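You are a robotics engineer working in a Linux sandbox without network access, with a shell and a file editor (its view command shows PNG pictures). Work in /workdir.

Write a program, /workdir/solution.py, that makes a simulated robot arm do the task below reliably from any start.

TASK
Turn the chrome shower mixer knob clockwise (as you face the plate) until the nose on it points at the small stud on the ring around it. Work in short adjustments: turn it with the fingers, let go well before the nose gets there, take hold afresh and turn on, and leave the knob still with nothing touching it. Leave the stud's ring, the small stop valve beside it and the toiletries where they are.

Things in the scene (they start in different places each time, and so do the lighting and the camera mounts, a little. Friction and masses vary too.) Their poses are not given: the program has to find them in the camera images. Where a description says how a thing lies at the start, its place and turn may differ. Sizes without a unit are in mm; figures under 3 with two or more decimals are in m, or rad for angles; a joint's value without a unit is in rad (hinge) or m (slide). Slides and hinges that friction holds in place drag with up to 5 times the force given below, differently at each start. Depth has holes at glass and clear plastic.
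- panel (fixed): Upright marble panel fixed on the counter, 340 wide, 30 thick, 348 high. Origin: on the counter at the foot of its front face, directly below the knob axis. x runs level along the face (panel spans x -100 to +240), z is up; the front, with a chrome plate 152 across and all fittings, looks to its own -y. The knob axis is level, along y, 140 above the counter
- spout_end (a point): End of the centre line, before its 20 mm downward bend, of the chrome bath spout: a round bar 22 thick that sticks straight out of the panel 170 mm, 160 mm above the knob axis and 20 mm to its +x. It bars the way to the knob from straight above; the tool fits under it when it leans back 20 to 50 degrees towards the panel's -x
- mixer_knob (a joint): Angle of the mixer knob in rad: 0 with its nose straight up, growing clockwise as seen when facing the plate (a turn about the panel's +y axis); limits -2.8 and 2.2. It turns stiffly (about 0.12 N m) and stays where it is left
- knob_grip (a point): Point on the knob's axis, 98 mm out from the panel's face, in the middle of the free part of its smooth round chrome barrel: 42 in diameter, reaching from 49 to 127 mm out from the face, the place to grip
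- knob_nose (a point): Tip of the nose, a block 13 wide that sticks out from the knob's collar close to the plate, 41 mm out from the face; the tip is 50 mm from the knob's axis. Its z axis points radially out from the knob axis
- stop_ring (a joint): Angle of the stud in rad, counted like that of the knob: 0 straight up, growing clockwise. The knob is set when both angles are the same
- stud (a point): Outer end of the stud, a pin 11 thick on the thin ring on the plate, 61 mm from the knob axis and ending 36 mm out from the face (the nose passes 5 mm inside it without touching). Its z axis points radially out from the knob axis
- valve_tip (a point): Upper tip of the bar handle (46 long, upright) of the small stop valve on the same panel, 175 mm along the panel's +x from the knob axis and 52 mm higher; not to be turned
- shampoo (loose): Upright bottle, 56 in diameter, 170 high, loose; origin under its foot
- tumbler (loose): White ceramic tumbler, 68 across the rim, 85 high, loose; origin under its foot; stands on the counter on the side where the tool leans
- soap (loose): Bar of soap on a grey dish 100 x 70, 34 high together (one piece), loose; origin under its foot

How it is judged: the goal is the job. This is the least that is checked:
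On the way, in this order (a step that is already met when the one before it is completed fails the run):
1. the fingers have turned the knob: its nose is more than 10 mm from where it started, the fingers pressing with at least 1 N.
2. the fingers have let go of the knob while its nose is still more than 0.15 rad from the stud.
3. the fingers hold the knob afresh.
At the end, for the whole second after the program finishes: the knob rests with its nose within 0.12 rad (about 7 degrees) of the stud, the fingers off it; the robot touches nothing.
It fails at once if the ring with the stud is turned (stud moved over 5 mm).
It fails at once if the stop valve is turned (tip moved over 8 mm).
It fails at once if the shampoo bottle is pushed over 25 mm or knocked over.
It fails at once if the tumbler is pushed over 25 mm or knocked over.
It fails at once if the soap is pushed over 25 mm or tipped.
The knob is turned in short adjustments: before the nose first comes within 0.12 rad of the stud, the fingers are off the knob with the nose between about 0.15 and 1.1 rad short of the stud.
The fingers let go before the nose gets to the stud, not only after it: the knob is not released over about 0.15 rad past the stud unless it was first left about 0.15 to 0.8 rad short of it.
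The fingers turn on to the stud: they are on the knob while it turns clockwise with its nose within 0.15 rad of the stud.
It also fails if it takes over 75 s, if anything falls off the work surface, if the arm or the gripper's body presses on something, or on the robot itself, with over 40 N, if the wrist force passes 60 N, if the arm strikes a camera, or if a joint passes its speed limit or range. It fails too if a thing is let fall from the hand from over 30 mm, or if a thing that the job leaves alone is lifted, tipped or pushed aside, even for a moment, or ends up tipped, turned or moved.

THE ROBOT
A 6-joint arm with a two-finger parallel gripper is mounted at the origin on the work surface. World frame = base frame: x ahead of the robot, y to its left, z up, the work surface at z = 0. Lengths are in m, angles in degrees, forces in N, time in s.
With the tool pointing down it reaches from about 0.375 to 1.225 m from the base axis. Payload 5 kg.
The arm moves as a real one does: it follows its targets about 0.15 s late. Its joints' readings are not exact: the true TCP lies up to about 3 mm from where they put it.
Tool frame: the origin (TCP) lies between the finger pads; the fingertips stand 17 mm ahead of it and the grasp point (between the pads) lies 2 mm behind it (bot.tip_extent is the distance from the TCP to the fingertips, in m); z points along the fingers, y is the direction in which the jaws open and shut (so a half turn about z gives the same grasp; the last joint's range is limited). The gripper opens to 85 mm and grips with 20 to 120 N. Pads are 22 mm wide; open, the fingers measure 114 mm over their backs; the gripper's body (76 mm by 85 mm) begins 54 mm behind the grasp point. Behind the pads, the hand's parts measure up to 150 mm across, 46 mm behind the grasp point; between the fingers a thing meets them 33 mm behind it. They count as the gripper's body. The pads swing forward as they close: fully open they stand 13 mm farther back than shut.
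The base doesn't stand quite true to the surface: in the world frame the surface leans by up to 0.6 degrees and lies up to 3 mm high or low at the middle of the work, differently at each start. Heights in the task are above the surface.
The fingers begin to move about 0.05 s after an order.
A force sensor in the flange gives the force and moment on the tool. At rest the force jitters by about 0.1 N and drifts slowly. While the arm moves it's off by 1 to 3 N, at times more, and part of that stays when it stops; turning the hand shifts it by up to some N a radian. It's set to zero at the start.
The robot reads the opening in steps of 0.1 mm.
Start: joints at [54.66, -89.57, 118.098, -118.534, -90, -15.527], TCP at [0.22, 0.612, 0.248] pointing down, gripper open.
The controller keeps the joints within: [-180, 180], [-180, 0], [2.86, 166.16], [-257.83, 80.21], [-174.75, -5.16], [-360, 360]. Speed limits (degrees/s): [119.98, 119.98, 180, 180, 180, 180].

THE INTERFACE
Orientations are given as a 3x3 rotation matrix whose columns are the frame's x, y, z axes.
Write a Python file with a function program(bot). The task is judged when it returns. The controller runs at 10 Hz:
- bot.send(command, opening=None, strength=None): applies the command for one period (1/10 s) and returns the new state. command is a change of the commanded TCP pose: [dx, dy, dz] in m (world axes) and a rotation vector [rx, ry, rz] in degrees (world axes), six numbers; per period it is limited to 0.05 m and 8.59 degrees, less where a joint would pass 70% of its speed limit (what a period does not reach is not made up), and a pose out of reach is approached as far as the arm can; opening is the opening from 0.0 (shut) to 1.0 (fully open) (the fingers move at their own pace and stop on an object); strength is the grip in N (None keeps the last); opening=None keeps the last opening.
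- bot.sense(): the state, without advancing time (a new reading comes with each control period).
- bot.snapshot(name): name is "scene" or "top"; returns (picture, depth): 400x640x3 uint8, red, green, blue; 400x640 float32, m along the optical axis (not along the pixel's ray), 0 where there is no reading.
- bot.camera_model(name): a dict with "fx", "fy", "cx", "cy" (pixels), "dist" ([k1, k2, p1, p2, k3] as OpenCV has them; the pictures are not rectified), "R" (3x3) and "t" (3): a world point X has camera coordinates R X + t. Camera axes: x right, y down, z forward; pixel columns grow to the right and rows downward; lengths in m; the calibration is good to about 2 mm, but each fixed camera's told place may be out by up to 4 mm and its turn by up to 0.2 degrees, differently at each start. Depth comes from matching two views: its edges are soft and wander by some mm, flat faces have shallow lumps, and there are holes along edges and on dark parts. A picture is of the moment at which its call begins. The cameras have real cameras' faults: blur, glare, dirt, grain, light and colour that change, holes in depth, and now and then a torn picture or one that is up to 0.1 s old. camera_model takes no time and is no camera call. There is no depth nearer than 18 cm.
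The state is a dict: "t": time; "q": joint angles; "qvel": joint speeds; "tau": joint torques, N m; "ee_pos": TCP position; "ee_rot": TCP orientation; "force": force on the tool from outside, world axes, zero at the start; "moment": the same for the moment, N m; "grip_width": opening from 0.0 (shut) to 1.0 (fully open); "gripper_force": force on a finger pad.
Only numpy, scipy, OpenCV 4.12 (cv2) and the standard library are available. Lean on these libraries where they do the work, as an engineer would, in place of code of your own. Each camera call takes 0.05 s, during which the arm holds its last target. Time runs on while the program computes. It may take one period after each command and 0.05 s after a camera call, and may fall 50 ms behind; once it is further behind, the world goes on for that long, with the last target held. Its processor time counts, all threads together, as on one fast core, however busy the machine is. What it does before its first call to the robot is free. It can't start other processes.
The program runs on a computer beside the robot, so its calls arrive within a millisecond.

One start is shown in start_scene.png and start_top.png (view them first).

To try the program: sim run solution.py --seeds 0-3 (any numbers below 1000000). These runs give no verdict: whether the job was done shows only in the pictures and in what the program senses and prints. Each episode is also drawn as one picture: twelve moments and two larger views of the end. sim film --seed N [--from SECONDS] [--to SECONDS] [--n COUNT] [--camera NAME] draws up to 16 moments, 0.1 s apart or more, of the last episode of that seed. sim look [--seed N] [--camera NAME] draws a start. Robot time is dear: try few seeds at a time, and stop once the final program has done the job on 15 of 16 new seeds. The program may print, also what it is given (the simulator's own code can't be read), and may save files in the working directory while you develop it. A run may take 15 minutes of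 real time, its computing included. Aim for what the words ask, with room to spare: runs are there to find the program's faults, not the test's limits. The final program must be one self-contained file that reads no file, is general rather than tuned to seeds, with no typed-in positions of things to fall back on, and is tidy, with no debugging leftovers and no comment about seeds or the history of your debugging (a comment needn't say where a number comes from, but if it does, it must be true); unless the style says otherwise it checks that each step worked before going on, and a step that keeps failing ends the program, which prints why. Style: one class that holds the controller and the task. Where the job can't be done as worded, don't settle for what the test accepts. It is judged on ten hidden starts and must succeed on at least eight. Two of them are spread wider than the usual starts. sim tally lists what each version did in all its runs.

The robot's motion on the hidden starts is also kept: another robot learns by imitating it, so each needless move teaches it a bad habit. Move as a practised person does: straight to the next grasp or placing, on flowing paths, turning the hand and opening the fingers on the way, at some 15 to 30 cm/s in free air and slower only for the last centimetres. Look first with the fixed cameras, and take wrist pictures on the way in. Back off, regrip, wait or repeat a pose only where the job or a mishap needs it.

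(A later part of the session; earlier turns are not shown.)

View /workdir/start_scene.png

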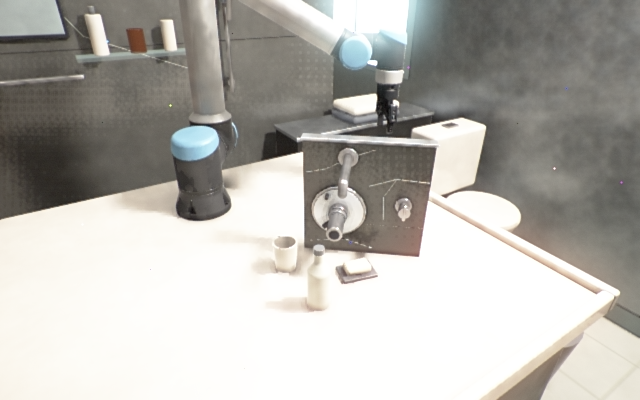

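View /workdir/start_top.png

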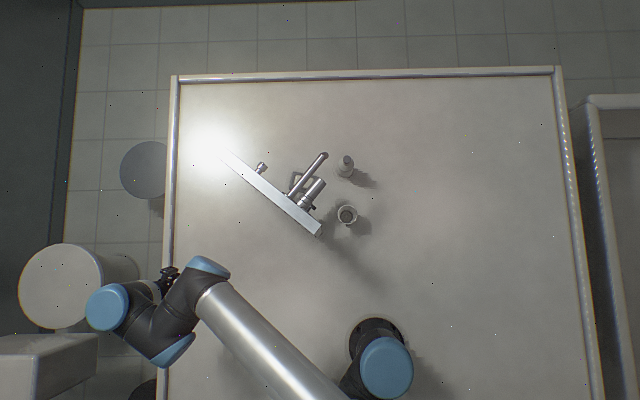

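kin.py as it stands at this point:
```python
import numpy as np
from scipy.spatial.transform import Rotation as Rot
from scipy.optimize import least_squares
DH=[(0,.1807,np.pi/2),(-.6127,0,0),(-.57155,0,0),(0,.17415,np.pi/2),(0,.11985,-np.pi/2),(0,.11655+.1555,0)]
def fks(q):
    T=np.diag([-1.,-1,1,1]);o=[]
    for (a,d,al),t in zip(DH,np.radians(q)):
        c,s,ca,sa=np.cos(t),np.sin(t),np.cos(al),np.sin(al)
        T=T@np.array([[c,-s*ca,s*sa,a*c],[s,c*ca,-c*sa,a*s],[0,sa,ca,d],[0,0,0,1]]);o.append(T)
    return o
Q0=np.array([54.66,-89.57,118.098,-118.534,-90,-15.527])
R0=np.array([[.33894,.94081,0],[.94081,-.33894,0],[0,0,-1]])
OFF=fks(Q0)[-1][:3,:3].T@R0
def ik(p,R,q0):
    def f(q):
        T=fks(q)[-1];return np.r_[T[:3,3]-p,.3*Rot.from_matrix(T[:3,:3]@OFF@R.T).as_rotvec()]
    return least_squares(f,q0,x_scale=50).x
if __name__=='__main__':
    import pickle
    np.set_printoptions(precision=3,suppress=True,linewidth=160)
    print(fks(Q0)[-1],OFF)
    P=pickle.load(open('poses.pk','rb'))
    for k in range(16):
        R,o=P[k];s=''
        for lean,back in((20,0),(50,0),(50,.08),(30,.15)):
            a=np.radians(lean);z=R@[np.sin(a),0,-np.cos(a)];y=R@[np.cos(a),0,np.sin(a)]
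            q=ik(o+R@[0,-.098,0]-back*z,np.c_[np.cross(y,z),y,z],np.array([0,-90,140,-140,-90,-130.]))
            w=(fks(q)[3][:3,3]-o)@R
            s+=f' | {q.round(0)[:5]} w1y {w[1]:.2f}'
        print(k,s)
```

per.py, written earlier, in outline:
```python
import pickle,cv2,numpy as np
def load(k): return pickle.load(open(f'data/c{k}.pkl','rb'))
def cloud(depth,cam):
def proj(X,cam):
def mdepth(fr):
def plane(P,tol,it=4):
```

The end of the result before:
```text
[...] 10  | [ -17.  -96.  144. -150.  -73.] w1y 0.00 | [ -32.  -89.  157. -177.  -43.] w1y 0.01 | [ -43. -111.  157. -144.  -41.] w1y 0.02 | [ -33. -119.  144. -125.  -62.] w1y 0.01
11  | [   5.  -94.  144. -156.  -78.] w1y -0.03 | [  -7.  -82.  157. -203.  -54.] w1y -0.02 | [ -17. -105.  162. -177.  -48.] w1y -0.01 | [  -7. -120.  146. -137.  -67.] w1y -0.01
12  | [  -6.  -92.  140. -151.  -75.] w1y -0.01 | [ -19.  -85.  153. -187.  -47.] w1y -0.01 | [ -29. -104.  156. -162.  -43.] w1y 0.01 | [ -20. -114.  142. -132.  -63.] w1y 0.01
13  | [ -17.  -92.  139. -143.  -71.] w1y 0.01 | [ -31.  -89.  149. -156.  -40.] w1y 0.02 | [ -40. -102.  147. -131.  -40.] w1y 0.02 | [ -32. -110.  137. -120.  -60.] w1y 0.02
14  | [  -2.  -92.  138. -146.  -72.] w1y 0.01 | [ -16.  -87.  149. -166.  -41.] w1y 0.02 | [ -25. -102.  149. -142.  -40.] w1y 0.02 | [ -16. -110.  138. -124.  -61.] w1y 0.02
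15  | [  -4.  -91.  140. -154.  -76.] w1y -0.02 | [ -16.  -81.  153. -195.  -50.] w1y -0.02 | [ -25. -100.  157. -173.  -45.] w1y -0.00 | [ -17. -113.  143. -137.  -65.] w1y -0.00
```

```bash
cd /workdir; cat > clr.py <<'E'
from kin import *
import pickle
np.set_printoptions(precision=3,suppress=True,linewidth=200)
def seg(a,b,n=12): return a+np.linspace(0,1,n)[:,None]*(b-a)
def boxd(P,lo,hi): return np.linalg.norm(np.maximum(np.maximum(lo-P,P-hi),0),axis=1)
def hand(w=.085):
    pts=[]
    def box(x,y0,y1,z0,z1):
        for s in(-1,1):
            g=np.stack(np.meshgrid(np.linspace(-x,x,3),s*np.linspace(y0,y1,4),np.linspace(z0,z1,5)),-1).reshape(-1,3);pts.append(g)
    box(.011,w/2,w/2+.015,-.03,.017);box(.019,.0,w/2+.033,-.075,-.035);box(.019,0,.06,-.1,-.075);box(.038,0,.0425,-.15,-.056)
    return np.vstack(pts)
def clear(q,R,o,w=.085):
    F=fks(q);p=[T[:3,3] for T in F];z=[T[:3,2] for T in F]
    caps=[(seg(p[3]-.03*z[3],p[3]+.13*z[3]),.048),(seg(p[3],p[3]-.165*z[2]),.048),(seg(p[4]-.01*z[4],p[4]+.1*z[4]),.048),(seg(p[1]+.039*z[1],p[2]+.039*z[1],30),.045)]
    H=hand(w)@(F[5][:3,:3]@OFF).T+p[5]
    def dist(P):
        L=(P-o)@R
        pan=boxd(L,np.array([-.1,-.003,-.14]),np.array([.24,.033,.208]))
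        sp=np.minimum(boxd(L,np.array([.02,-.17,.16]),np.array([.02,0,.16])),boxd(L,np.array([.02,-.17,.14]),np.array([.02,-.17,.16])))-.011
        return np.array([pan.min(),sp.min()])
    arm=np.min([dist(P)-r for P,r in caps],0)
    return arm,dist(H),H[:,2].min()
def tool(R,lean,tilt):
    return R@Rot.from_euler('y',-lean,degrees=True).as_matrix()@Rot.from_euler('x',tilt,degrees=True).as_matrix()@np.array([[0,1,0],[1,0,0],[0,0,-1.]])
if __name__=='__main__':
  P=pickle.load(open('poses.pk','rb'))
  for tilt in(0,10,20,30):
    for lean in(10,20,30,50,60,70):
        r=[]
        for k in range(16):
            R,o=P[k];Rt=tool(R,lean,tilt)
            q=ik(o+R@[0,-.098,0]+.002*Rt[:,2],Rt,np.array([0,-90,140,-140,-90,-130.]))
            a,h,zm=clear(q,R,o,.06);r.append([*(a*1e3),*(h*1e3),zm*1e3,q[2],q[3],q[4]])
        r=np.array(r);print(tilt,lean,'arm-panel,arm-spout,hand-panel,hand-spout,zmin',r[:,:5].min(0).round(),'elbow',r[:,5].max().round(),'q4',r[:,6].min().round(),'q5',r[:,7].max().round())
E
python3 clr.py
```

```text
0 10 arm-panel,arm-spout,hand-panel,hand-spout,zmin [ -0.  -9.  57.  -3. 105.] elbow 144.0 q4 -145.0 q5 -81.0
0 20 arm-panel,arm-spout,hand-panel,hand-spout,zmin [-7. 19. 57. 20. 98.] elbow 149.0 q4 -157.0 q5 -71.0
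0 30 arm-panel,arm-spout,hand-panel,hand-spout,zmin [ 4. 47. 57. 37. 92.] elbow 154.0 q4 -170.0 q5 -61.0
0 50 arm-panel,arm-spout,hand-panel,hand-spout,zmin [ 52. 100.  57.  63.  84.] elbow 162.0 q4 -203.0 q5 -40.0
0 60 arm-panel,arm-spout,hand-panel,hand-spout,zmin [ 58. 124.  57.  75.  83.] elbow 166.0 q4 -226.0 q5 -30.0
0 70 arm-panel,arm-spout,hand-panel,hand-spout,zmin [ 64. 148.  57.  81.  82.] elbow 169.0 q4 -251.0 q5 -20.0
10 10 arm-panel,arm-spout,hand-panel,hand-spout,zmin [ 20. -10.  67.  -6. 103.] elbow 141.0 q4 -136.0 q5 -75.0
10 20 arm-panel,arm-spout,hand-panel,hand-spout,zmin [12. 18. 67. 18. 96.] elbow 146.0 q4 -147.0 q5 -67.0
10 30 arm-panel,arm-spout,hand-panel,hand-spout,zmin [17. 46. 67. 36. 91.] elbow 150.0 q4 -158.0 q5 -58.0
10 50 arm-panel,arm-spout,hand-panel,hand-spout,zmin [54. 98. 67. 59. 83.] elbow 158.0 q4 -186.0 q5 -39.0
10 60 arm-panel,arm-spout,hand-panel,hand-spout,zmin [ 73. 120.  67.  70.  82.] elbow 160.0 q4 -205.0 q5 -29.0
10 70 arm-panel,arm-spout,hand-panel,hand-spout,zmin [ 89. 141.  67.  78.  82.] elbow 163.0 q4 -230.0 q5 -19.0
20 10 arm-panel,arm-spout,hand-panel,hand-spout,zmin [ 50. -11.  78.  -6. 102.] elbow 138.0 q4 -127.0 q5 -69.0
20 20 arm-panel,arm-spout,hand-panel,hand-spout,zmin [41. 16. 78. 17. 95.] elbow 142.0 q4 -136.0 q5 -62.0
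20 30 arm-panel,arm-spout,hand-panel,hand-spout,zmin [41. 42. 78. 32. 90.] elbow 146.0 q4 -145.0 q5 -54.0
20 50 arm-panel,arm-spout,hand-panel,hand-spout,zmin [66. 89. 78. 53. 83.] elbow 152.0 q4 -164.0 q5 -37.0
20 60 arm-panel,arm-spout,hand-panel,hand-spout,zmin [ 87. 111.  78.  64.  81.] elbow 156.0 q4 -177.0 q5 -28.0
20 70 arm-panel,arm-spout,hand-panel,hand-spout,zmin [113. 132.  78.  74.  80.] elbow 158.0 q4 -192.0 q5 -18.0
30 10 arm-panel,arm-spout,hand-panel,hand-spout,zmin [ 88. -12.  76.  -4. 102.] elbow 134.0 q4 -118.0 q5 -63.0
30 20 arm-panel,arm-spout,hand-panel,hand-spout,zmin [80. 13. 76. 14. 95.] elbow 138.0 q4 -124.0 q5 -57.0
30 30 arm-panel,arm-spout,hand-panel,hand-spout,zmin [80. 36. 76. 33. 90.] elbow 141.0 q4 -130.0 q5 -50.0
30 50 arm-panel,arm-spout,hand-panel,hand-spout,zmin [100.  82.  76.  49.  83.] elbow 148.0 q4 -141.0 q5 -34.0
30 60 arm-panel,arm-spout,hand-panel,hand-spout,zmin [120. 103.  76.  60.  81.] elbow 151.0 q4 -144.0 q5 -26.0
30 70 arm-panel,arm-spout,hand-panel,hand-spout,zmin [136. 123.  76.  70.  79.] elbow 152.0 q4 -144.0 q5 -18.0
```

```bash
cd /workdir; cat > solution.py <<'E'
"""Turn the shower mixer knob clockwise, in short strokes, until its nose points at the stud.

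The panel frame used throughout has its origin where the knob axis meets the panel's face:
x runs along the face, y into the panel, z up. Lengths are in m and angles in rad.
"""
import cv2
import numpy as np
from scipy.interpolate import BSpline
from scipy.ndimage import gaussian_filter, map_coordinates
from scipy.optimize import minimize
from scipy.spatial.transform import Rotation, Slerp

# The fittings; "out" is the distance from the panel's face.
PANEL_LEFT, PANEL_RIGHT, PANEL_THICK, PANEL_HIGH = -0.100, 0.240, 0.030, 0.348
AXIS_HIGH = 0.140
RING_R, RING_OUT = 0.070, 0.0135
HUB_R, HUB_OUT = 0.027, 0.034
COLLAR_R, COLLAR_OUT = 0.024, 0.049
BARREL_R, BARREL_OUT = 0.021, 0.127
CAP_R = 0.014
NOSE_R, NOSE_WIDE, NOSE_OUT = 0.050, 0.013, (0.035, 0.041, 0.047)
STUD_R, STUD_THICK, STUD_OUT = 0.061, 0.011, 0.036
SPOUT_X, SPOUT_Z, SPOUT_R, SPOUT_OUT, SPOUT_DROP = 0.020, 0.160, 0.011, 0.170, 0.016
ANGLES = np.arange(-2.8, 2.2, 0.02)

# The hand.
PERIOD = 0.1
FULL_OPENING = 0.085
GRIP_OUT = 0.103
LEAN_MIN, LEAN_MAX = np.radians([20.0, 50.0])
TILT = np.radians(15.0)  # away from the panel, so that the wrist clears its top corner
APPROACH_OPENING, REGRIP_OPENING = 0.072, 0.058


class Failure(Exception):
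    """A step did not work and the task cannot go on."""


def unit(v):
    return v / np.linalg.norm(v, axis=-1, keepdims=True)


def ease(s):
    s = np.clip(s, 0.0, 1.0)
    return s * s * (3.0 - 2.0 * s)


def fit_plane(points, towards):
    """Centre and normal of the plane on which most of the points lie."""
    if len(points) < 300:
        raise Failure("too little depth on the counter or the panel")
    near = points
    for _ in range(4):
        centre = near.mean(axis=0)
        normal = np.linalg.eigh(np.cov(near.T))[1][:, 0]
        off = np.abs((points - centre) @ normal)
        near = points[off < max(0.004, np.median(off))]
    return centre, normal * np.sign(normal @ towards)


def cover(gap):
    """Share of a pixel that a body covers, from the pixel's distance to its outline."""
    return ease(0.5 - gap / 0.006)


class MixerTask:
    def __init__(self, bot):
        self.bot = bot
        self.cameras = {name: bot.camera_model(name) for name in ("scene", "top")}

    # ---- cameras ----

    def capture(self, name, count):
        """Grey picture and depth, each the median of several frames."""
        frames = [self.bot.snapshot(name) for _ in range(count)]
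        grey = np.median([cv2.cvtColor(f[0], cv2.COLOR_RGB2GRAY) for f in frames], axis=0)
        depths = np.sort([f[1] for f in frames], axis=0)
        holes = (depths == 0).sum(axis=0)
        middle = np.minimum((holes + count) // 2, count - 1)
        return grey, np.take_along_axis(depths, middle[None], axis=0)[0]

    def lens(self, name):
        c = self.cameras[name]
        return np.array([[c["fx"], 0, c["cx"]], [0, c["fy"], c["cy"]], [0, 0, 1.0]]), c["dist"]

    def eye(self, name):
        return -self.cameras[name]["R"].T @ self.cameras[name]["t"]

    def project(self, name, points):
        c = self.cameras[name]
        local = np.reshape(points, (-1, 3)) @ c["R"].T + c["t"]
        return cv2.projectPoints(local, np.zeros(3), np.zeros(3), *self.lens(name))[0][:, 0]

    def rays(self, name, rows, cols):
        """World directions through pixels, scaled to unit depth."""
        pixels = np.stack([cols, rows], axis=-1).astype(float).reshape(-1, 1, 2)
        flat = cv2.undistortPoints(pixels, *self.lens(name))[:, 0]
        return np.c_[flat, np.ones(len(flat))] @ self.cameras[name]["R"]

    def cloud(self, name, depth):
        """World point of each pixel; NaN where there is no depth."""
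        rays = self.rays(name, *np.indices(depth.shape)).reshape(*depth.shape, 3)
        return self.eye(name) + rays * np.where(depth > 0, depth, np.nan)[..., None]

    # ---- finding the panel ----

    def find_panel_top(self, top):
        """Panel frame from its top edge: the long thin strip at its height, seen from above."""
        strip = (np.abs(top[..., 2] - PANEL_HIGH) < 0.018).astype(np.uint8)
        count, labels = cv2.connectedComponents(cv2.dilate(strip, np.ones((3, 3), np.uint8)))
        labels, points = labels[strip > 0], top[strip > 0]
        best, found = 0.06, None
        for label in np.flatnonzero(np.bincount(labels, minlength=count) > 200):
            part = points[labels == label]
            centre = part.mean(axis=0)
            axes = np.linalg.eigh(np.cov(part[:, :2].T))[1]
            low, high = np.percentile((part - centre)[:, :2] @ axes, [0.5, 99.5], axis=0)
            misfit = np.abs(high - low - [PANEL_THICK, PANEL_RIGHT - PANEL_LEFT]).sum()
            if misfit < best:
                middle = centre[:2] + axes @ (low + high) / 2
                best, found = misfit, (np.r_[middle, np.median(part[:, 2])], np.r_[axes[:, 0], 0])
        if found is None:
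            raise Failure("the panel is not in the top camera's view")
        middle, y = found
        y = y * np.sign(y @ (middle - self.eye("scene")))
        frame = np.c_[np.cross(y, [0, 0, 1]), y, [0, 0, 1]]
        offset = [(PANEL_LEFT + PANEL_RIGHT) / 2, PANEL_THICK / 2, PANEL_HIGH - AXIS_HIGH]
        return frame, middle - frame @ offset

    def square_frame(self, frame, origin, scene, top):
        """Level the frame with the counter and put its origin on the face as the scene camera sees it."""
        up = np.zeros(3)
        for points in (scene[::3], top[::3]):
            near = np.linalg.norm(points[:, :2] - origin[:2], axis=1) < 0.4
            up += fit_plane(points[near & (np.abs(points[:, 2]) < 0.02)], [0, 0, 1])[1]
        up = unit(up)
        x, y, z = ((scene - origin) @ frame).T
        bare = ((np.abs(y) < 0.025) & (x > PANEL_LEFT + 0.015) & (x < PANEL_RIGHT - 0.015)
                & (z > -0.12) & (z < 0.19) & (np.hypot(x, z) > RING_R + 0.02))
        centre, normal = fit_plane(scene[bare], frame[:, 1])
        along = unit(np.cross(normal + frame[:, 1], up))
        return np.c_[along, np.cross(up, along), up], origin + normal * ((centre - origin) @ normal)

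    def centre_on_plate(self, grey, origin):
        """Slide the origin along the face until the bright ring and the knob's dark cap fit the picture."""
        a = np.linspace(0, 2 * np.pi, 48, endpoint=False)
        radial = np.c_[np.sin(a), np.zeros_like(a), np.cos(a)]
        circles = [(RING_R - 0.002, RING_OUT), (CAP_R + 0.002, BARREL_OUT),
                   (RING_R + 0.002, RING_OUT), (CAP_R - 0.002, BARREL_OUT)]
        outline = origin + np.vstack([r * radial - [0, out, 0] for r, out in circles]) @ self.frame.T
        slide = 0.001 * self.frame[:, [0, 2]].T
        pixels = self.project("scene", outline)
        shift = np.array([self.project("scene", outline + step) - pixels for step in slide])
        smooth = gaussian_filter(grey, 0.5)

        def misfit(mm):
            at = pixels + np.tensordot(mm, shift, 1)
            bright, dark = map_coordinates(smooth, at.T[::-1], order=1).reshape(2, -1)
            return -np.mean(np.tanh(4.0 * (bright - dark) / (bright + dark + 1.0)))

        steps = np.arange(-20.0, 20.1, 2.0)
        start = min((np.array([x, z]) for x in steps for z in steps), key=misfit)
        fit = minimize(misfit, start, method="Nelder-Mead",
                       options={"initial_simplex": start + np.eye(3, 2), "xatol": 0.05})
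        if fit.fun > -0.1:
            raise Failure("the plate is not in the scene camera's view")
        self.dbg_fit = fit.fun
        return origin + fit.x @ slide

    def centre_on_barrel(self, top, origin):
        """Slide the origin along x until it lies under the barrel as the top camera sees it."""
        for _ in range(3):
            x, y, z = ((top - origin) @ self.frame).T
            on = (np.abs(x) < 0.03) & (y < -0.07) & (y > -0.115) & (z > 0.008) & (z < 0.03)
            if on.sum() < 30:
                break
            origin = origin + self.frame[:, 0] * x[on].mean()
        return origin

    # ---- reading the nose and the stud ----

    def model_plate(self, origin):
        """Work out which scene pixels show the ring, and which the nose and stud cover at each angle."""
        col, row = np.round(self.project("scene", origin)[0]).astype(int)
        rows, cols = np.mgrid[row - 45:row + 46, col - 45:col + 46].reshape(2, -1)
        rows, cols = np.clip(rows, 0, 399), np.clip(cols, 0, 639)
        eye = (self.eye("scene") - origin) @ self.frame
        rays = self.rays("scene", rows, cols) @ self.frame

        def hit(out):
            """Where the rays cross a plane parallel to the face, as z + ix: its argument is the knob angle."""
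            p = eye - rays * ((out + eye[1]) / rays[:, 1:2])
            return p[:, 2] + 1j * p[:, 0]

        def rod(centre, radius, start, end):
            """Distance of the rays from the outline of a rod that sticks straight out of the face."""
            a, b = hit(start), hit(end)
            share = np.clip(((centre - a) / (b - a)).real, 0, 1)
            return np.abs(a + share * (b - a) - centre) - radius

        cap = np.abs(hit(BARREL_OUT)) < CAP_R - 0.004
        self.cap_pixels = rows[cap], cols[cap]
        inside = np.abs(hit(RING_OUT)) < RING_R - 0.003
        rows, cols, rays = rows[inside], cols[inside], rays[inside]
        spout = SPOUT_Z + 1j * SPOUT_X
        drop = spout - np.linspace(0, SPOUT_DROP, 5)[:, None]
        in_front = np.min([rod(0, COLLAR_R, HUB_OUT, COLLAR_OUT),
                           rod(0, BARREL_R, COLLAR_OUT, BARREL_OUT),
                           rod(spout, SPOUT_R, 0, SPOUT_OUT),
                           *(np.abs(hit(SPOUT_OUT) - drop) - SPOUT_R)], axis=0)
        self.pixels = rows, cols
        self.on_plate = hit(RING_OUT)
        self.unhidden = cover(0.0025 - in_front)
        self.off_hub = cover(0.003 - rod(0, HUB_R, RING_OUT, HUB_OUT))
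        turn = np.exp(1j * ANGLES)[:, None]
        self.stud_shapes = cover(rod(STUD_R * turn, STUD_THICK / 2, RING_OUT, STUD_OUT))
        slices = np.array([hit(out) / turn for out in NOSE_OUT])
        self.nose_shapes = cover(np.max([slices.real - NOSE_R, -slices.real,
                                         np.abs(slices.imag) - NOSE_WIDE / 2], axis=0).min(axis=0))

    def darkness(self, grey):
        """How far each plate pixel departs from the bare ring: 0 for none, 1 for as dark as the knob's cap."""
        seen, p = grey[self.pixels], self.on_plate / RING_R
        terms = np.c_[np.ones(len(p)), p.real, p.imag, np.abs(p), np.abs(p) ** 2, (p * p).real, (p * p).imag]
        black = np.median(grey[self.cap_pixels])
        weight = clear = self.unhidden * self.off_hub
        for _ in range(6):
            bare = terms @ np.linalg.lstsq(terms * weight[:, None], seen * weight, rcond=None)[0]
            dark = (bare - seen) / np.maximum(bare - black, 5.0)
            weight = clear / (1.0 + (dark / 0.15) ** 2)
        return np.clip(np.abs(dark), 0.0, 1.0)

    def stud_from_above(self, top, origin):
        """Angle of the stud where it stands proud of the hub in the top camera's depth, or None."""
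        x, y, z = ((top - origin) @ self.frame).T
        proud = np.hypot(x, z) - (HUB_R + 0.014)
        on = (y < -0.024) & (y > -0.040) & (z > 0.02) & (proud > 0) & (np.hypot(x, z) < STUD_R + 0.012)
        self.dbg_n = on.sum()
        if on.sum() < 3:
            return None
        return np.arcsin(np.clip(np.average(x[on], weights=proud[on]) / STUD_R, -1, 1))

    def read_angles(self, grey, stud_hint):
        """The pair of nose and stud angles that explains the dark marks on the ring best."""
        dark, weight = self.darkness(grey), self.unhidden * self.off_hub
        nose, stud = 0.9 * self.nose_shapes, 0.7 * self.stud_shapes
        nose_cost, stud_cost = ((shape * (shape - 2 * dark)) @ weight for shape in (nose, stud))
        self.dbg = dark, weight, nose_cost.copy(), stud_cost.copy()
        if stud_hint is not None:
            stud_cost += 0.5 * np.log1p(((ANGLES - stud_hint) / 0.06) ** 2)
        cost = nose_cost[:, None] + stud_cost + 2 * (nose * weight) @ stud.T
        cost[ANGLES[:, None] > ANGLES - 0.3] = np.inf
        i, j = np.unravel_index(np.argmin(cost), cost.shape)
        return self.valley(cost[:, j]), self.valley(cost[i])

    @staticmethod
    def valley(cost):
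        """Middle of the lowest valley of a cost over ANGLES."""
        near = np.abs(ANGLES - ANGLES[np.argmin(cost)]) < 0.3
        return np.average(ANGLES[near], weights=np.exp((cost.min() - cost[near]) / 0.2))

    def survey(self):
        """Find the knob axis and the two angles with both cameras, before the arm hides them."""
        top = self.cloud("top", self.capture("top", 3)[1])
        grey, depth = self.capture("scene", 5)
        scene = self.cloud("scene", depth)
        frame, from_top = self.find_panel_top(top)
        top, scene = (p[np.linalg.norm(p - from_top, axis=-1) < 0.45] for p in (top, scene))
        self.frame, from_scene = self.square_frame(frame, from_top, scene, top)
        from_scene = self.centre_on_plate(grey, from_scene)
        from_top = self.centre_on_barrel(top, from_top)
        self.origin = (from_scene + from_top) / 2
        self.origin[2] = (from_scene[2] + from_top[2] + AXIS_HIGH) / 3
        self.model_plate(from_scene)
        self.first_picture = grey
        self.hint = self.stud_from_above(top, from_top)
        self.dbg_o = from_scene, from_top
        self.nose, self.stud = self.read_angles(grey, self.hint)
E
cat > off.py <<'E'
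import sys,time,importlib,glob
from per import *
import solution as S
np.set_printoptions(precision=1,suppress=True,linewidth=200)
class Fake:
    def __init__(s,d): s.d=d;s.i={'scene':0,'top':0}
    def camera_model(s,n): return s.d[n+'_cam']
    def snapshot(s,n): s.i[n]+=1;return s.d[n][(s.i[n]-1)%len(s.d[n])]
    def sense(s): return s.d['state']
def draw(t,grey,nose,stud,dark=None):
    r,c=t.pixels;r0,c0=int(r.mean())-34,int(c.mean())-34
    im=grey[r0:r0+68,c0:c0+68];im=np.clip(im/np.percentile(im,90)*210,0,255).astype(np.uint8)
    im=cv2.cvtColor(cv2.resize(im,None,fx=5,fy=5,interpolation=cv2.INTER_CUBIC),cv2.COLOR_GRAY2BGR)
    def full(v):
        m=np.zeros((400,640),np.float32);m[r,c]=v;return cv2.resize(m[r0:r0+68,c0:c0+68],None,fx=5,fy=5)
    for v,col in((t.nose_shapes[np.argmin(abs(S.ANGLES-nose))],(0,0,255)),(t.stud_shapes[np.argmin(abs(S.ANGLES-stud))],(0,255,0)),(t.unhidden*t.off_hub,(255,100,0))):
        cv2.drawContours(im,cv2.findContours((full(v)>.5).astype(np.uint8),cv2.RETR_LIST,cv2.CHAIN_APPROX_NONE)[0],-1,col,1)
    return im
if __name__=='__main__':
  ims=[]
  for k in range(16):
    d=load(k);t0=time.process_time();t=S.MixerTask(Fake(d));t.survey();dt=time.process_time()-t0
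    dark,w,nc,sc=t.dbg
    print(k,'%.2fs nose %.2f stud %.2f | scene-only %.2f hint %s n %d | costs %.1f %.1f fit %.2f'%(dt,t.nose,t.stud,t.valley(np.where(S.ANGLES>-1.2,sc,9)),t.hint and round(t.hint,2),t.dbg_n,nc.min(),sc[S.ANGLES>-1.2].min(),t.dbg_fit),1e3*(t.dbg_o[0]-t.dbg_o[1])@t.frame)
    ims.append(draw(t,t.first_picture,t.nose,t.stud))
  cv2.imwrite('pics/z0.png',np.vstack([np.hstack(ims[i*4:i*4+4]) for i in range(4)]))
E
OMP_NUM_THREADS=1 python3 off.py
```

View /workdir/pics/z0.png

```text
0 0.45s nose -1.77 stud -0.56 | scene-only -0.57 hint -0.52 n 7 | costs -31.1 -14.9 fit -0.54 [ 0.4 -0.8  6. ]
1 0.41s nose -2.20 stud -0.66 | scene-only -0.66 hint -0.28 n 7 | costs -40.9 -16.0 fit -0.41 [ 1.1 -0.8 -3.3]
2 0.36s nose -2.10 stud -0.49 | scene-only -0.49 hint -0.44 n 12 | costs -29.7 -14.8 fit -0.56 [ 2.4 -0.1 -2.8]
3 0.34s nose -1.70 stud -0.29 | scene-only -0.29 hint -0.27 n 18 | costs -30.3 -3.4 fit -0.63 [ 0.6 -2.4 11.2]
4 0.35s nose -1.70 stud -0.42 | scene-only -0.41 hint -0.42 n 9 | costs -37.4 -0.8 fit -0.59 [-2.3  4.7 -2.3]
5 0.37s nose -2.04 stud -0.58 | scene-only -0.58 hint -0.32 n 11 | costs -36.0 -25.3 fit -0.65 [ 0.2 -0.6  1.4]
6 0.36s nose -2.27 stud -0.78 | scene-only -0.78 hint None n 0 | costs -10.2 -29.4 fit -0.52 [-1.6 -0.3  5.3]
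7 0.33s nose -2.08 stud -0.45 | scene-only -0.45 hint -0.42 n 14 | costs -38.2 -23.1 fit -0.67 [-4.2  5.   3.6]
8 0.31s nose -2.13 stud -0.52 | scene-only -0.52 hint -0.19 n 16 | costs -28.3 -19.7 fit -0.63 [ 3.7 -2.  -2.7]
9 0.33s nose -1.67 stud -0.40 | scene-only -0.40 hint -0.34 n 9 | costs -39.6 -16.0 fit -0.57 [ 4.9 -2.6  3.8]
10 0.22s nose -2.00 stud -0.54 | scene-only -0.52 hint -0.54 n 13 | costs -12.5 -1.0 fit -0.57 [-0.3 -7.9  2.6]
11 0.21s nose -2.01 stud -0.28 | scene-only -0.28 hint -0.19 n 16 | costs -24.0 -17.0 fit -0.42 [ 1.3 -8.4 -1.3]
12 0.27s nose -2.20 stud -0.41 | scene-only -0.42 hint -0.09 n 8 | costs -13.6 -20.4 fit -0.53 [ 5.8  3.5 -0.9]
13 0.24s nose -1.83 stud -0.70 | scene-only -0.70 hint -0.48 n 10 | costs -43.2 -25.0 fit -0.63 [-5.5  5.3 -2.9]
14 0.20s nose -2.15 stud -0.49 | scene-only -0.50 hint -0.37 n 10 | costs -32.0 -17.3 fit -0.60 [0.2 0.7 3.7]
15 0.28s nose -2.06 stud -0.75 | scene-only -0.75 hint -0.69 n 6 | costs -23.8 -20.9 fit -0.51 [2.4 1.  0.9]
```

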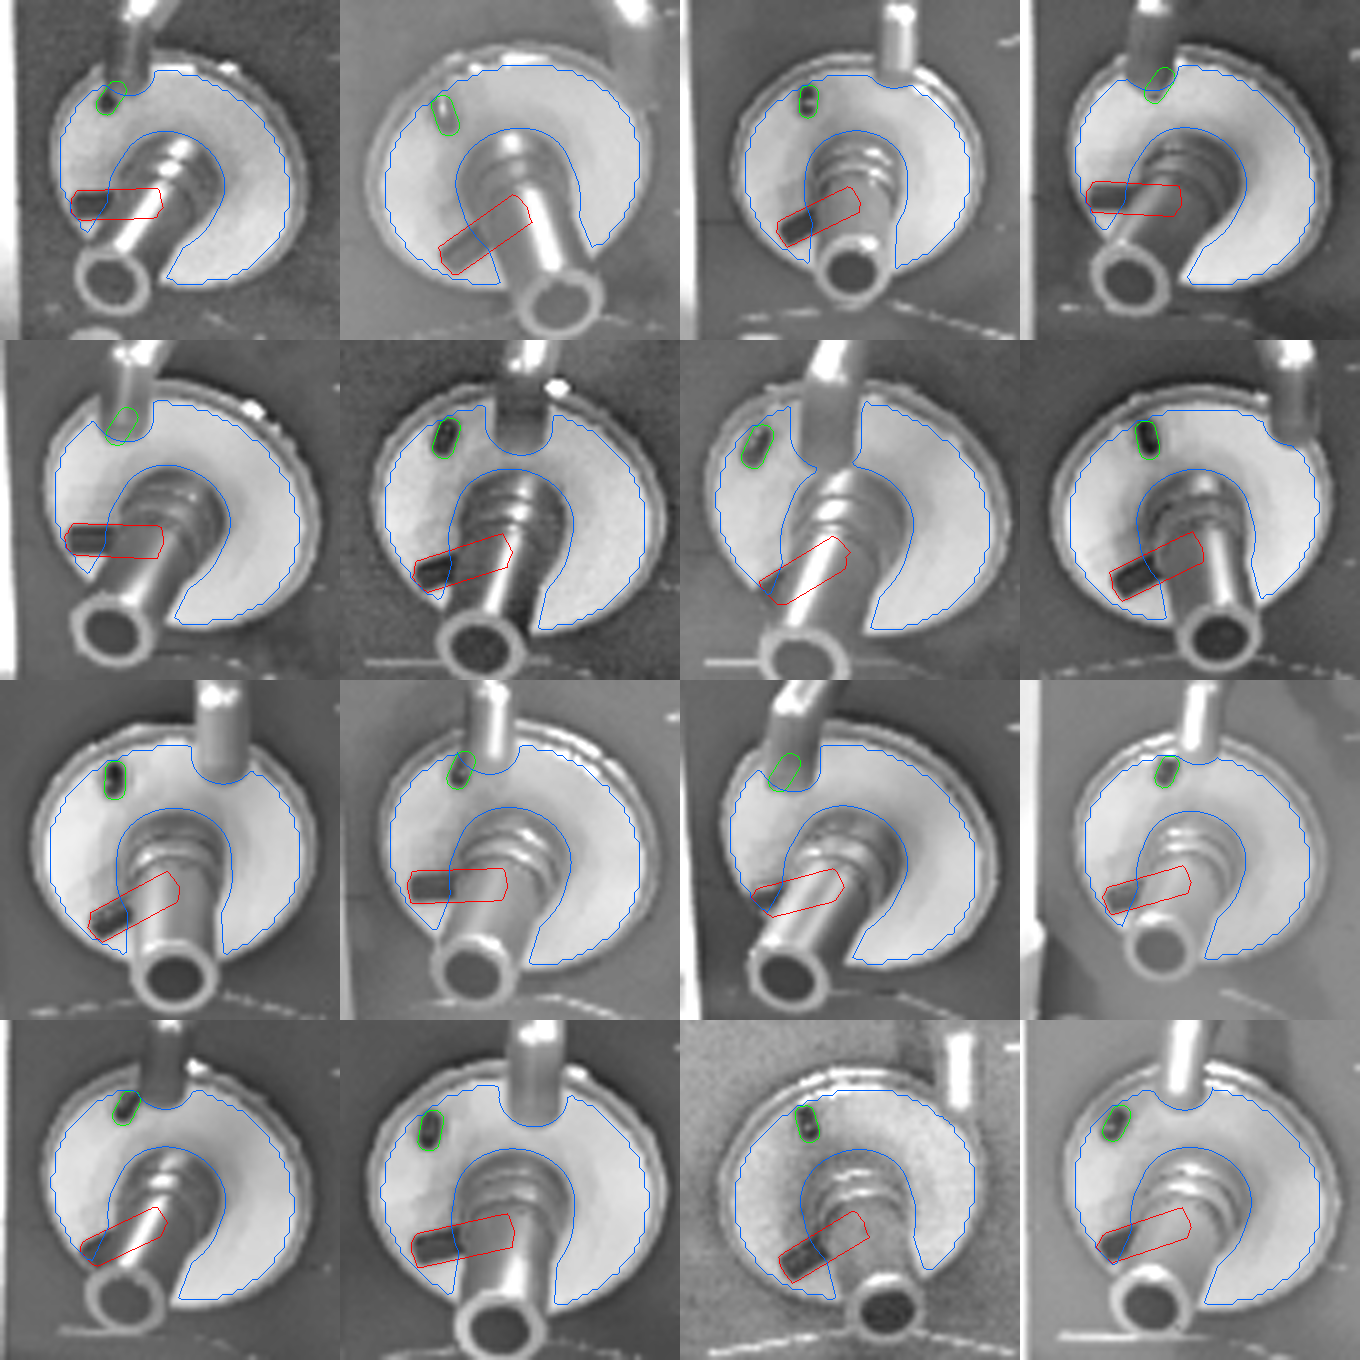

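```bash
cd /workdir; cat > v.py <<'E'
from off import *
np.set_printoptions(precision=2)
for k in range(16):
    d=load(k);t=S.MixerTask(Fake(d));t.survey();o=t.dbg_o[1]
    top=t.cloud('top',t.capture('top',3)[1]).reshape(-1,3);top=top[np.linalg.norm(top-o,axis=1)<.2]
    L=(top-o)@t.frame;e=(t.eye('top')-o)@t.frame;x,y,z=L.T
    edge=y+(e[1]-y)*(.208-z)/(e[2]-z);r=np.hypot(x,z);s=''
    for m,th in((.008,.041),(.011,.041),(.011,.037),(.013,.037),(.015,.037)):
        on=(edge<-m)&(y<-.020)&(y>-.042)&(z>.02)&(r>th)&(r<.073)
        s+=' | %2d %5.2f %5.2f'%(on.sum(),*(np.array([np.arcsin(np.average(x[on],weights=r[on]-th)/.061),np.arctan2(np.average(x[on],weights=r[on]-th),np.average(z[on],weights=r[on]-th))])-t.stud if on.sum() else (np.nan,np.nan)))
    print('%2d %.2f camy %.2f'%(k,t.stud,e[1]),s)
E
python3 v.py
```

```text
 0 -0.56 camy 0.04  | 10  0.05 -0.00 | 10  0.05 -0.00 | 12  0.05 -0.01 |  9  0.06 -0.01 |  7  0.06 -0.02
 1 -0.66 camy 0.19  |  1  1.11  1.12 |  0   nan   nan |  0   nan   nan |  0   nan   nan |  0   nan   nan
 2 -0.49 camy -0.05  | 18  0.12  0.05 | 18  0.12  0.05 | 20  0.12  0.04 | 20  0.12  0.04 | 20  0.12  0.04
 3 -0.29 camy 0.05  | 21  0.01  0.00 | 20  0.01  0.00 | 28  0.02  0.00 | 24  0.02 -0.00 | 20  0.03 -0.00
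 4 -0.42 camy 0.09  |  9  0.09  0.03 |  5  0.22  0.17 |  7  0.23  0.17 |  3  0.16  0.01 |  1  1.00  1.41
 5 -0.58 camy 0.16  |  0   nan   nan |  0   nan   nan |  0   nan   nan |  0   nan   nan |  0   nan   nan
 6 -0.78 camy 0.24  |  0   nan   nan |  0   nan   nan |  0   nan   nan |  0   nan   nan |  0   nan   nan
 7 -0.45 camy 0.11  |  8  0.21  0.16 |  5  0.39  0.37 |  6  0.34  0.29 |  2  0.05 -0.12 |  1  0.03 -0.20
 8 -0.52 camy 0.14  |  3  0.51  0.50 |  2  0.81  0.88 |  2  0.81  0.89 |  1  0.81  0.88 |  0   nan   nan
 9 -0.40 camy 0.11  |  6  0.08  0.03 |  4  0.09  0.01 |  5  0.09  0.00 |  1  0.12 -0.04 |  0   nan   nan
10 -0.54 camy 0.10  |  8  0.00 -0.04 |  6  0.01 -0.04 |  8  0.01 -0.06 |  4  0.02 -0.09 |  2  0.05 -0.13
11 -0.28 camy -0.04  | 24  0.05  0.04 | 24  0.05  0.04 | 25  0.06  0.04 | 25  0.06  0.04 | 25  0.06  0.04
12 -0.41 camy 0.06  | 11  0.02 -0.04 |  7  0.03 -0.03 |  7  0.03 -0.03 |  5  0.05 -0.04 |  3  0.04 -0.06
13 -0.70 camy 0.14  |  1  1.03  1.14 |  1  1.03  1.14 |  1  1.03  1.14 |  0   nan   nan |  0   nan   nan
14 -0.49 camy 0.07  | 15  0.29  0.25 | 12  0.31  0.28 | 12  0.31  0.27 | 10  0.36  0.33 |  9  0.38  0.35
15 -0.75 camy 0.02  |  8  0.48  0.40 |  8  0.48  0.40 |  8  0.43  0.33 |  8  0.43  0.33 |  8  0.43  0.33
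```

```bash
cd /workdir; cat > v.py <<'E'
from off import *
np.set_printoptions(precision=2)
for k in range(16):
    d=load(k);t=S.MixerTask(Fake(d));t.survey();o=t.dbg_o[1]
    top=t.cloud('top',t.capture('top',3)[1]).reshape(-1,3);top=top[np.linalg.norm(top-o,axis=1)<.2]
    L=(top-o)@t.frame;e=(t.eye('top')-o)@t.frame;x,y,z=L.T
    edge=y+(e[1]-y)*(.208-z)/(e[2]-z);sx=x+(e[0]-x)*(.16-z)/(e[2]-z);r=np.hypot(x,z);s=''
    for m,th in((.008,.041),(.010,.041),(.010,.045),(.012,.039)):
        on=(edge<-m)&(y<-.020)&(y>-.042)&(z>.02)&(r>th)&(r<.073)&(abs(sx-.02)>.022)
        s+=' | %2d %5.2f %5.2f'%(on.sum(),*(np.array([np.arcsin(np.average(x[on],weights=r[on]-th)/.061),np.arctan2(np.average(x[on],weights=r[on]-th),np.average(z[on],weights=r[on]-th))])-t.stud if on.sum() else (np.nan,np.nan)))
    print('%2d %.2f camy %.2f'%(k,t.stud,e[1]),s)
E
python3 v.py
```

```text
 0 -0.56 camy 0.04  | 10  0.05 -0.00 | 10  0.05 -0.00 |  8  0.04  0.01 |  9  0.05 -0.02
 1 -0.66 camy 0.19  |  0   nan   nan |  0   nan   nan |  0   nan   nan |  0   nan   nan
 2 -0.49 camy -0.05  | 17  0.05 -0.03 | 17  0.05 -0.03 | 15  0.05 -0.02 | 17  0.05 -0.03
 3 -0.29 camy 0.05  | 21  0.01  0.00 | 21  0.01  0.00 | 18  0.01  0.00 | 22  0.01 -0.01
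 4 -0.42 camy 0.09  |  8 -0.01 -0.05 |  6 -0.01 -0.07 |  5 -0.01 -0.06 |  5  0.00 -0.07
 5 -0.58 camy 0.16  |  0   nan   nan |  0   nan   nan |  0   nan   nan |  0   nan   nan
 6 -0.78 camy 0.24  |  0   nan   nan |  0   nan   nan |  0   nan   nan |  0   nan   nan
 7 -0.45 camy 0.11  |  7  0.03 -0.03 |  4  0.03 -0.05 |  3  0.01 -0.04 |  3  0.07 -0.08
 8 -0.52 camy 0.14  |  1 -0.07 -0.32 |  0   nan   nan |  0   nan   nan |  0   nan   nan
 9 -0.40 camy 0.11  |  6  0.08  0.03 |  4  0.09  0.01 |  3  0.09  0.03 |  2  0.10  0.00
10 -0.54 camy 0.10  |  8  0.00 -0.04 |  6  0.01 -0.04 |  6  0.01 -0.02 |  5  0.02 -0.08
11 -0.28 camy -0.04  | 24  0.05  0.04 | 24  0.05  0.04 | 17  0.05  0.04 | 24  0.05  0.04
12 -0.41 camy 0.06  | 11  0.02 -0.04 |  9  0.02 -0.04 |  7  0.02 -0.03 |  7  0.03 -0.03
13 -0.70 camy 0.14  |  0   nan   nan |  0   nan   nan |  0   nan   nan |  0   nan   nan
14 -0.49 camy 0.07  | 13  0.14  0.10 | 11  0.13  0.09 | 10  0.13  0.10 |  9  0.13  0.08
15 -0.75 camy 0.02  |  7  0.08 -0.03 |  7  0.08 -0.03 |  5  0.08 -0.01 |  7  0.09 -0.04
```

```bash
cd /workdir; python3 - <<'E'
s=open('solution.py').read()
a=s.index('        x, y, z = ((top - origin) @ self.frame).T\n        proud');b=s.index('    def read_angles')
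s=s[:a]+'''        points, eye = (top - origin) @ self.frame, (self.eye("top") - origin) @ self.frame
        x, y, z = points.T

        def crossing(height):
            return points + (eye - points) * ((height - z) / (eye[2] - z))[:, None]

        # Depth is smeared next to the panel's top edge and the spout, so those rays are left out.
        sharp = ((crossing(PANEL_HIGH - AXIS_HIGH)[:, 1] < -0.008)
                 & (np.abs(crossing(SPOUT_Z)[:, 0] - SPOUT_X) > 2 * SPOUT_R))
        proud = np.hypot(x, z) - (HUB_R + STUD_R) / 2
        on = sharp & (y < -0.020) & (y > -0.042) & (z > 0.02) & (proud > 0) & (proud < 0.03)
        self.dbg_n = on.sum()
        if on.sum() < 4:
            return None
        return np.arctan2(x[on] @ proud[on], z[on] @ proud[on])

'''+s[b:]
s+='''
    # ---- moving ----

    def step(self, position, rotation, opening=None, strength=None):
        """Command a TCP pose for one period."""
        turn = Rotation.from_matrix(rotation @ self.rotation.T).as_rotvec(degrees=True)
        self.state = self.bot.send(np.r_[position - self.position, turn],
                                   None if opening is None else opening / FULL_OPENING, strength)
        self.position, self.rotation = position, rotation

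    def hand_rotation(self, lean):
        """Tool orientation with the jaws across the barrel, leaning back towards the panel's -x."""
        down = np.array([[0, 1, 0], [1, 0, 0], [0, 0, -1.0]])
        return self.frame @ Rotation.from_euler("YX", [-lean, TILT]).as_matrix() @ down

    def grip_point(self):
        return self.origin - GRIP_OUT * self.frame[:, 1]

    def off_grip(self, lean, distance):
        """A point drawn back from the grip point along the tool's axis."""
        return self.grip_point() - distance * self.hand_rotation(lean)[:, 2]

    def plan(self, controls, rotation, turn_span, speed):
        """Poses, one per period, along a smooth curve from the present pose to the last control point.

        The hand turns to the given rotation between the two shares of the way in turn_span.
        """
        controls = np.vstack([self.position, controls])
        knots = np.r_[0, 0, 0, np.linspace(0, 1, len(controls) - 2), 1, 1, 1]
        curve = BSpline(knots, controls, 3)(np.linspace(0, 1, 300))
        way = np.r_[0, np.cumsum(np.linalg.norm(np.diff(curve, axis=0), axis=1))]
        pace = np.minimum(speed, np.sqrt(0.0001 + 2 * np.minimum(0.5 * way, 0.25 * (way[-1] - way))))
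        times = np.r_[0, np.cumsum(2 * np.diff(way) / (pace[1:] + pace[:-1]))]
        ticks = np.linspace(0, times[-1], int(np.ceil(times[-1] / PERIOD)) + 1)[1:]
        positions = np.transpose([np.interp(ticks, times, c) for c in curve.T])
        share = ease((np.interp(ticks, times, way / way[-1]) - turn_span[0]) / (turn_span[1] - turn_span[0]))
        return zip(positions, Slerp([0, 1], Rotation.from_matrix([self.rotation, rotation]))(share).as_matrix())

    def approach_plan(self, lean):
        """Over the panel's top corner, down beside the spout and in along the tool's axis."""
        over = self.origin + np.array([[-0.04, 0.13, 0.30], [-0.09, -0.09, 0.29]]) @ self.frame.T
        rise = self.position + (over[0] - self.position) * [0.3, 0.3, 0.7]
        controls = [rise, *over, self.off_grip(lean, 0.13), self.off_grip(lean, 0.05), self.grip_point()]
        return self.plan(controls, self.hand_rotation(lean), (0.0, 0.97), 0.30)

    def withdraw_plan(self):
        """Off the barrel and sideways from under the spout, out of the scene camera's view of the plate."""
        controls = [self.off_grip(self.lean, 0.03), self.off_grip(self.lean + 0.2, 0.06),
                    self.grip_point() + self.frame @ [-0.11, -0.04, 0.09]]
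        return self.plan(controls, self.hand_rotation(np.radians(32.0)), (0.0, 1.0), 0.20)
'''
open('solution.py','w').write(s)
E
cat > path.py <<'E'
from off import *
from clr import *
np.set_printoptions(precision=0,suppress=True,linewidth=200)
rng=np.random.default_rng(0)
cases=[(R,o) for R,o in pickle.load(open('poses.pk','rb')).values()][:16:3]
for x,y,yaw in[(.34,.3,54),(.35,.18,35),(.36,.2,70),(.6,.35,35),(.6,.08,70),(.42,.39,35),(.42,.39,70),(.45,.07,35)]:
    cases.append((Rot.from_euler('z',yaw,degrees=True).as_matrix(),np.array([x,y,.14])))
d=load(0)
for R,o in cases:
    t=S.MixerTask(Fake(d));t.frame=R;t.origin=o;t.position=d['state']['ee_pos'];t.rotation=d['state']['ee_rot'];q=Q0
    print((o*1e3),round(np.degrees(np.arctan2(R[1,0],R[0,0]))),end=' ')
    for nm in('in','out'):
        if nm=='in':pl=list(t.approach_plan(np.radians(50)))
        else:
            t.lean=np.radians(20);t.position=t.grip_point();t.rotation=t.hand_rotation(t.lean);q=ik(t.position,t.rotation,q);pl=list(t.withdraw_plan())
        Q=[q];C=[]
        for p,r in pl:
            q=ik(p,r,q);Q.append(q);a,h,_=clear(q,R,o,.072);C.append([*a,*h])
        Q=np.array(Q);v=abs(np.diff(Q,axis=0)).max(0)*10/[120,120,180,180,180,180]
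        print(nm,len(pl),'clr',np.min(C,0)*1e3,'spd%',v*100,'elb',Q[:,2].max().round(),'q4',Q[:,3].min().round(),end=' | ')
    print()
E
python3 path.py
```

```text
[442. 229. 146.] 39 in 39 clr [99. 94. 26. 46.] spd% [69. 29. 12. 34. 29. 63.] elb 154.0 q4 -147.0 | out 13 clr [52. 19. 79. 10.] spd% [29. 23.  4. 18. 10. 23.] elb 143.0 q4 -131.0 | 
[465. 211. 145.] 41 in 40 clr [99. 94. 26. 45.] spd% [62. 27. 10. 30. 27. 58.] elb 150.0 q4 -144.0 | out 13 clr [48. 19. 79. 10.] spd% [27. 20.  3. 15. 10. 22.] elb 140.0 q4 -130.0 | 
[552.  95. 142.] 49 in 44 clr [72. 94. 25. 46.] spd% [53. 28.  6. 18. 21. 51.] elb 134.0 q4 -125.0 | out 13 clr [33. 19. 79. 10.] spd% [21. 11.  2. 12.  9. 18.] elb 126.0 q4 -122.0 | 
[461. 184. 143.] 45 in 40 clr [86. 94. 27. 46.] spd% [68. 28.  9. 26. 27. 63.] elb 148.0 q4 -134.0 | out 13 clr [39. 19. 79. 10.] spd% [27. 18.  2. 16. 10. 22.] elb 138.0 q4 -127.0 | 
[492. 256. 141.] 43 in 39 clr [99. 94. 26. 46.] spd% [54. 29. 10. 29. 26. 52.] elb 148.0 q4 -155.0 | out 13 clr [55. 19. 79. 10.] spd% [24. 20.  5. 12. 11. 19.] elb 138.0 q4 -133.0 | 
[502. 275. 137.] 40 in 38 clr [99. 94. 27. 46.] spd% [54. 33. 11. 33. 27. 51.] elb 149.0 q4 -166.0 | out 13 clr [63. 19. 79. 10.] spd% [24. 21.  6. 12. 11. 18.] elb 140.0 q4 -137.0 | 
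[340. 300. 140.] 54 in 37 clr [89. 94. 25. 45.] spd% [87. 37. 12. 33. 34. 83.] elb 156.0 q4 -134.0 | out 13 clr [44. 19. 79. 10.] spd% [33. 24.  2. 22.  9. 26.] elb 145.0 q4 -128.0 | 
[350. 180. 140.] 35 in 39 clr [66. 94. 27. 46.] spd% [154.  44.  16.  90.  39. 136.] elb 160.0 q4 -119.0 | out 13 clr [39. 19. 79. 10.] spd% [42. 29.  2. 32.  8. 34.] elb 150.0 q4 -121.0 | 
[360. 200. 140.] 70 in 40 clr [52. 94. 25. 46.] spd% [98. 39.  9. 47. 28. 97.] elb 144.0 q4 -119.0 | out 13 clr [35. 19. 79. 10.] spd% [26. 11.  3. 18.  7. 22.] elb 139.0 q4 -117.0 | 
[600. 350. 140.] 35 in 38 clr [99. 94. 27. 46.] spd% [39. 33. 13. 27. 24. 37.] elb 142.0 q4 -185.0 | out 13 clr [87. 19. 79. 10.] spd% [17. 19. 10.  5. 10. 12.] elb 136.0 q4 -143.0 | 
[600.  80. 140.] 70 in 46 clr [52. 94. 24. 46.] spd% [49. 32. 13. 15. 19. 53.] elb 129.0 q4 -119.0 | out 13 clr [38. 19. 79. 10.] spd% [16.  5.  4. 13.  9. 16.] elb 114.0 q4 -113.0 | 
[420. 390. 140.] 35 in 34 clr [99. 94. 30. 46.] spd% [58. 55. 18. 49. 32. 51.] elb 159.0 q4 -193.0 | out 13 clr [94. 19. 79. 10.] spd% [25. 31.  9. 15. 11. 17.] elb 149.0 q4 -147.0 | 
[420. 390. 140.] 70 in 35 clr [97. 94. 26. 46.] spd% [53. 29.  9. 20. 28. 61.] elb 140.0 q4 -142.0 | out 13 clr [42. 19. 79. 10.] spd% [22. 15.  3. 11. 10. 18.] elb 131.0 q4 -129.0 | 
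[450.  70. 140.] 35 in 43 clr [69. 94. 26. 46.] spd% [80. 29. 10. 30. 27. 69.] elb 149.0 q4 -123.0 | out 13 clr [34. 19. 79. 10.] spd% [28. 17.  2. 18.  9. 23.] elb 140.0 q4 -124.0 |
```

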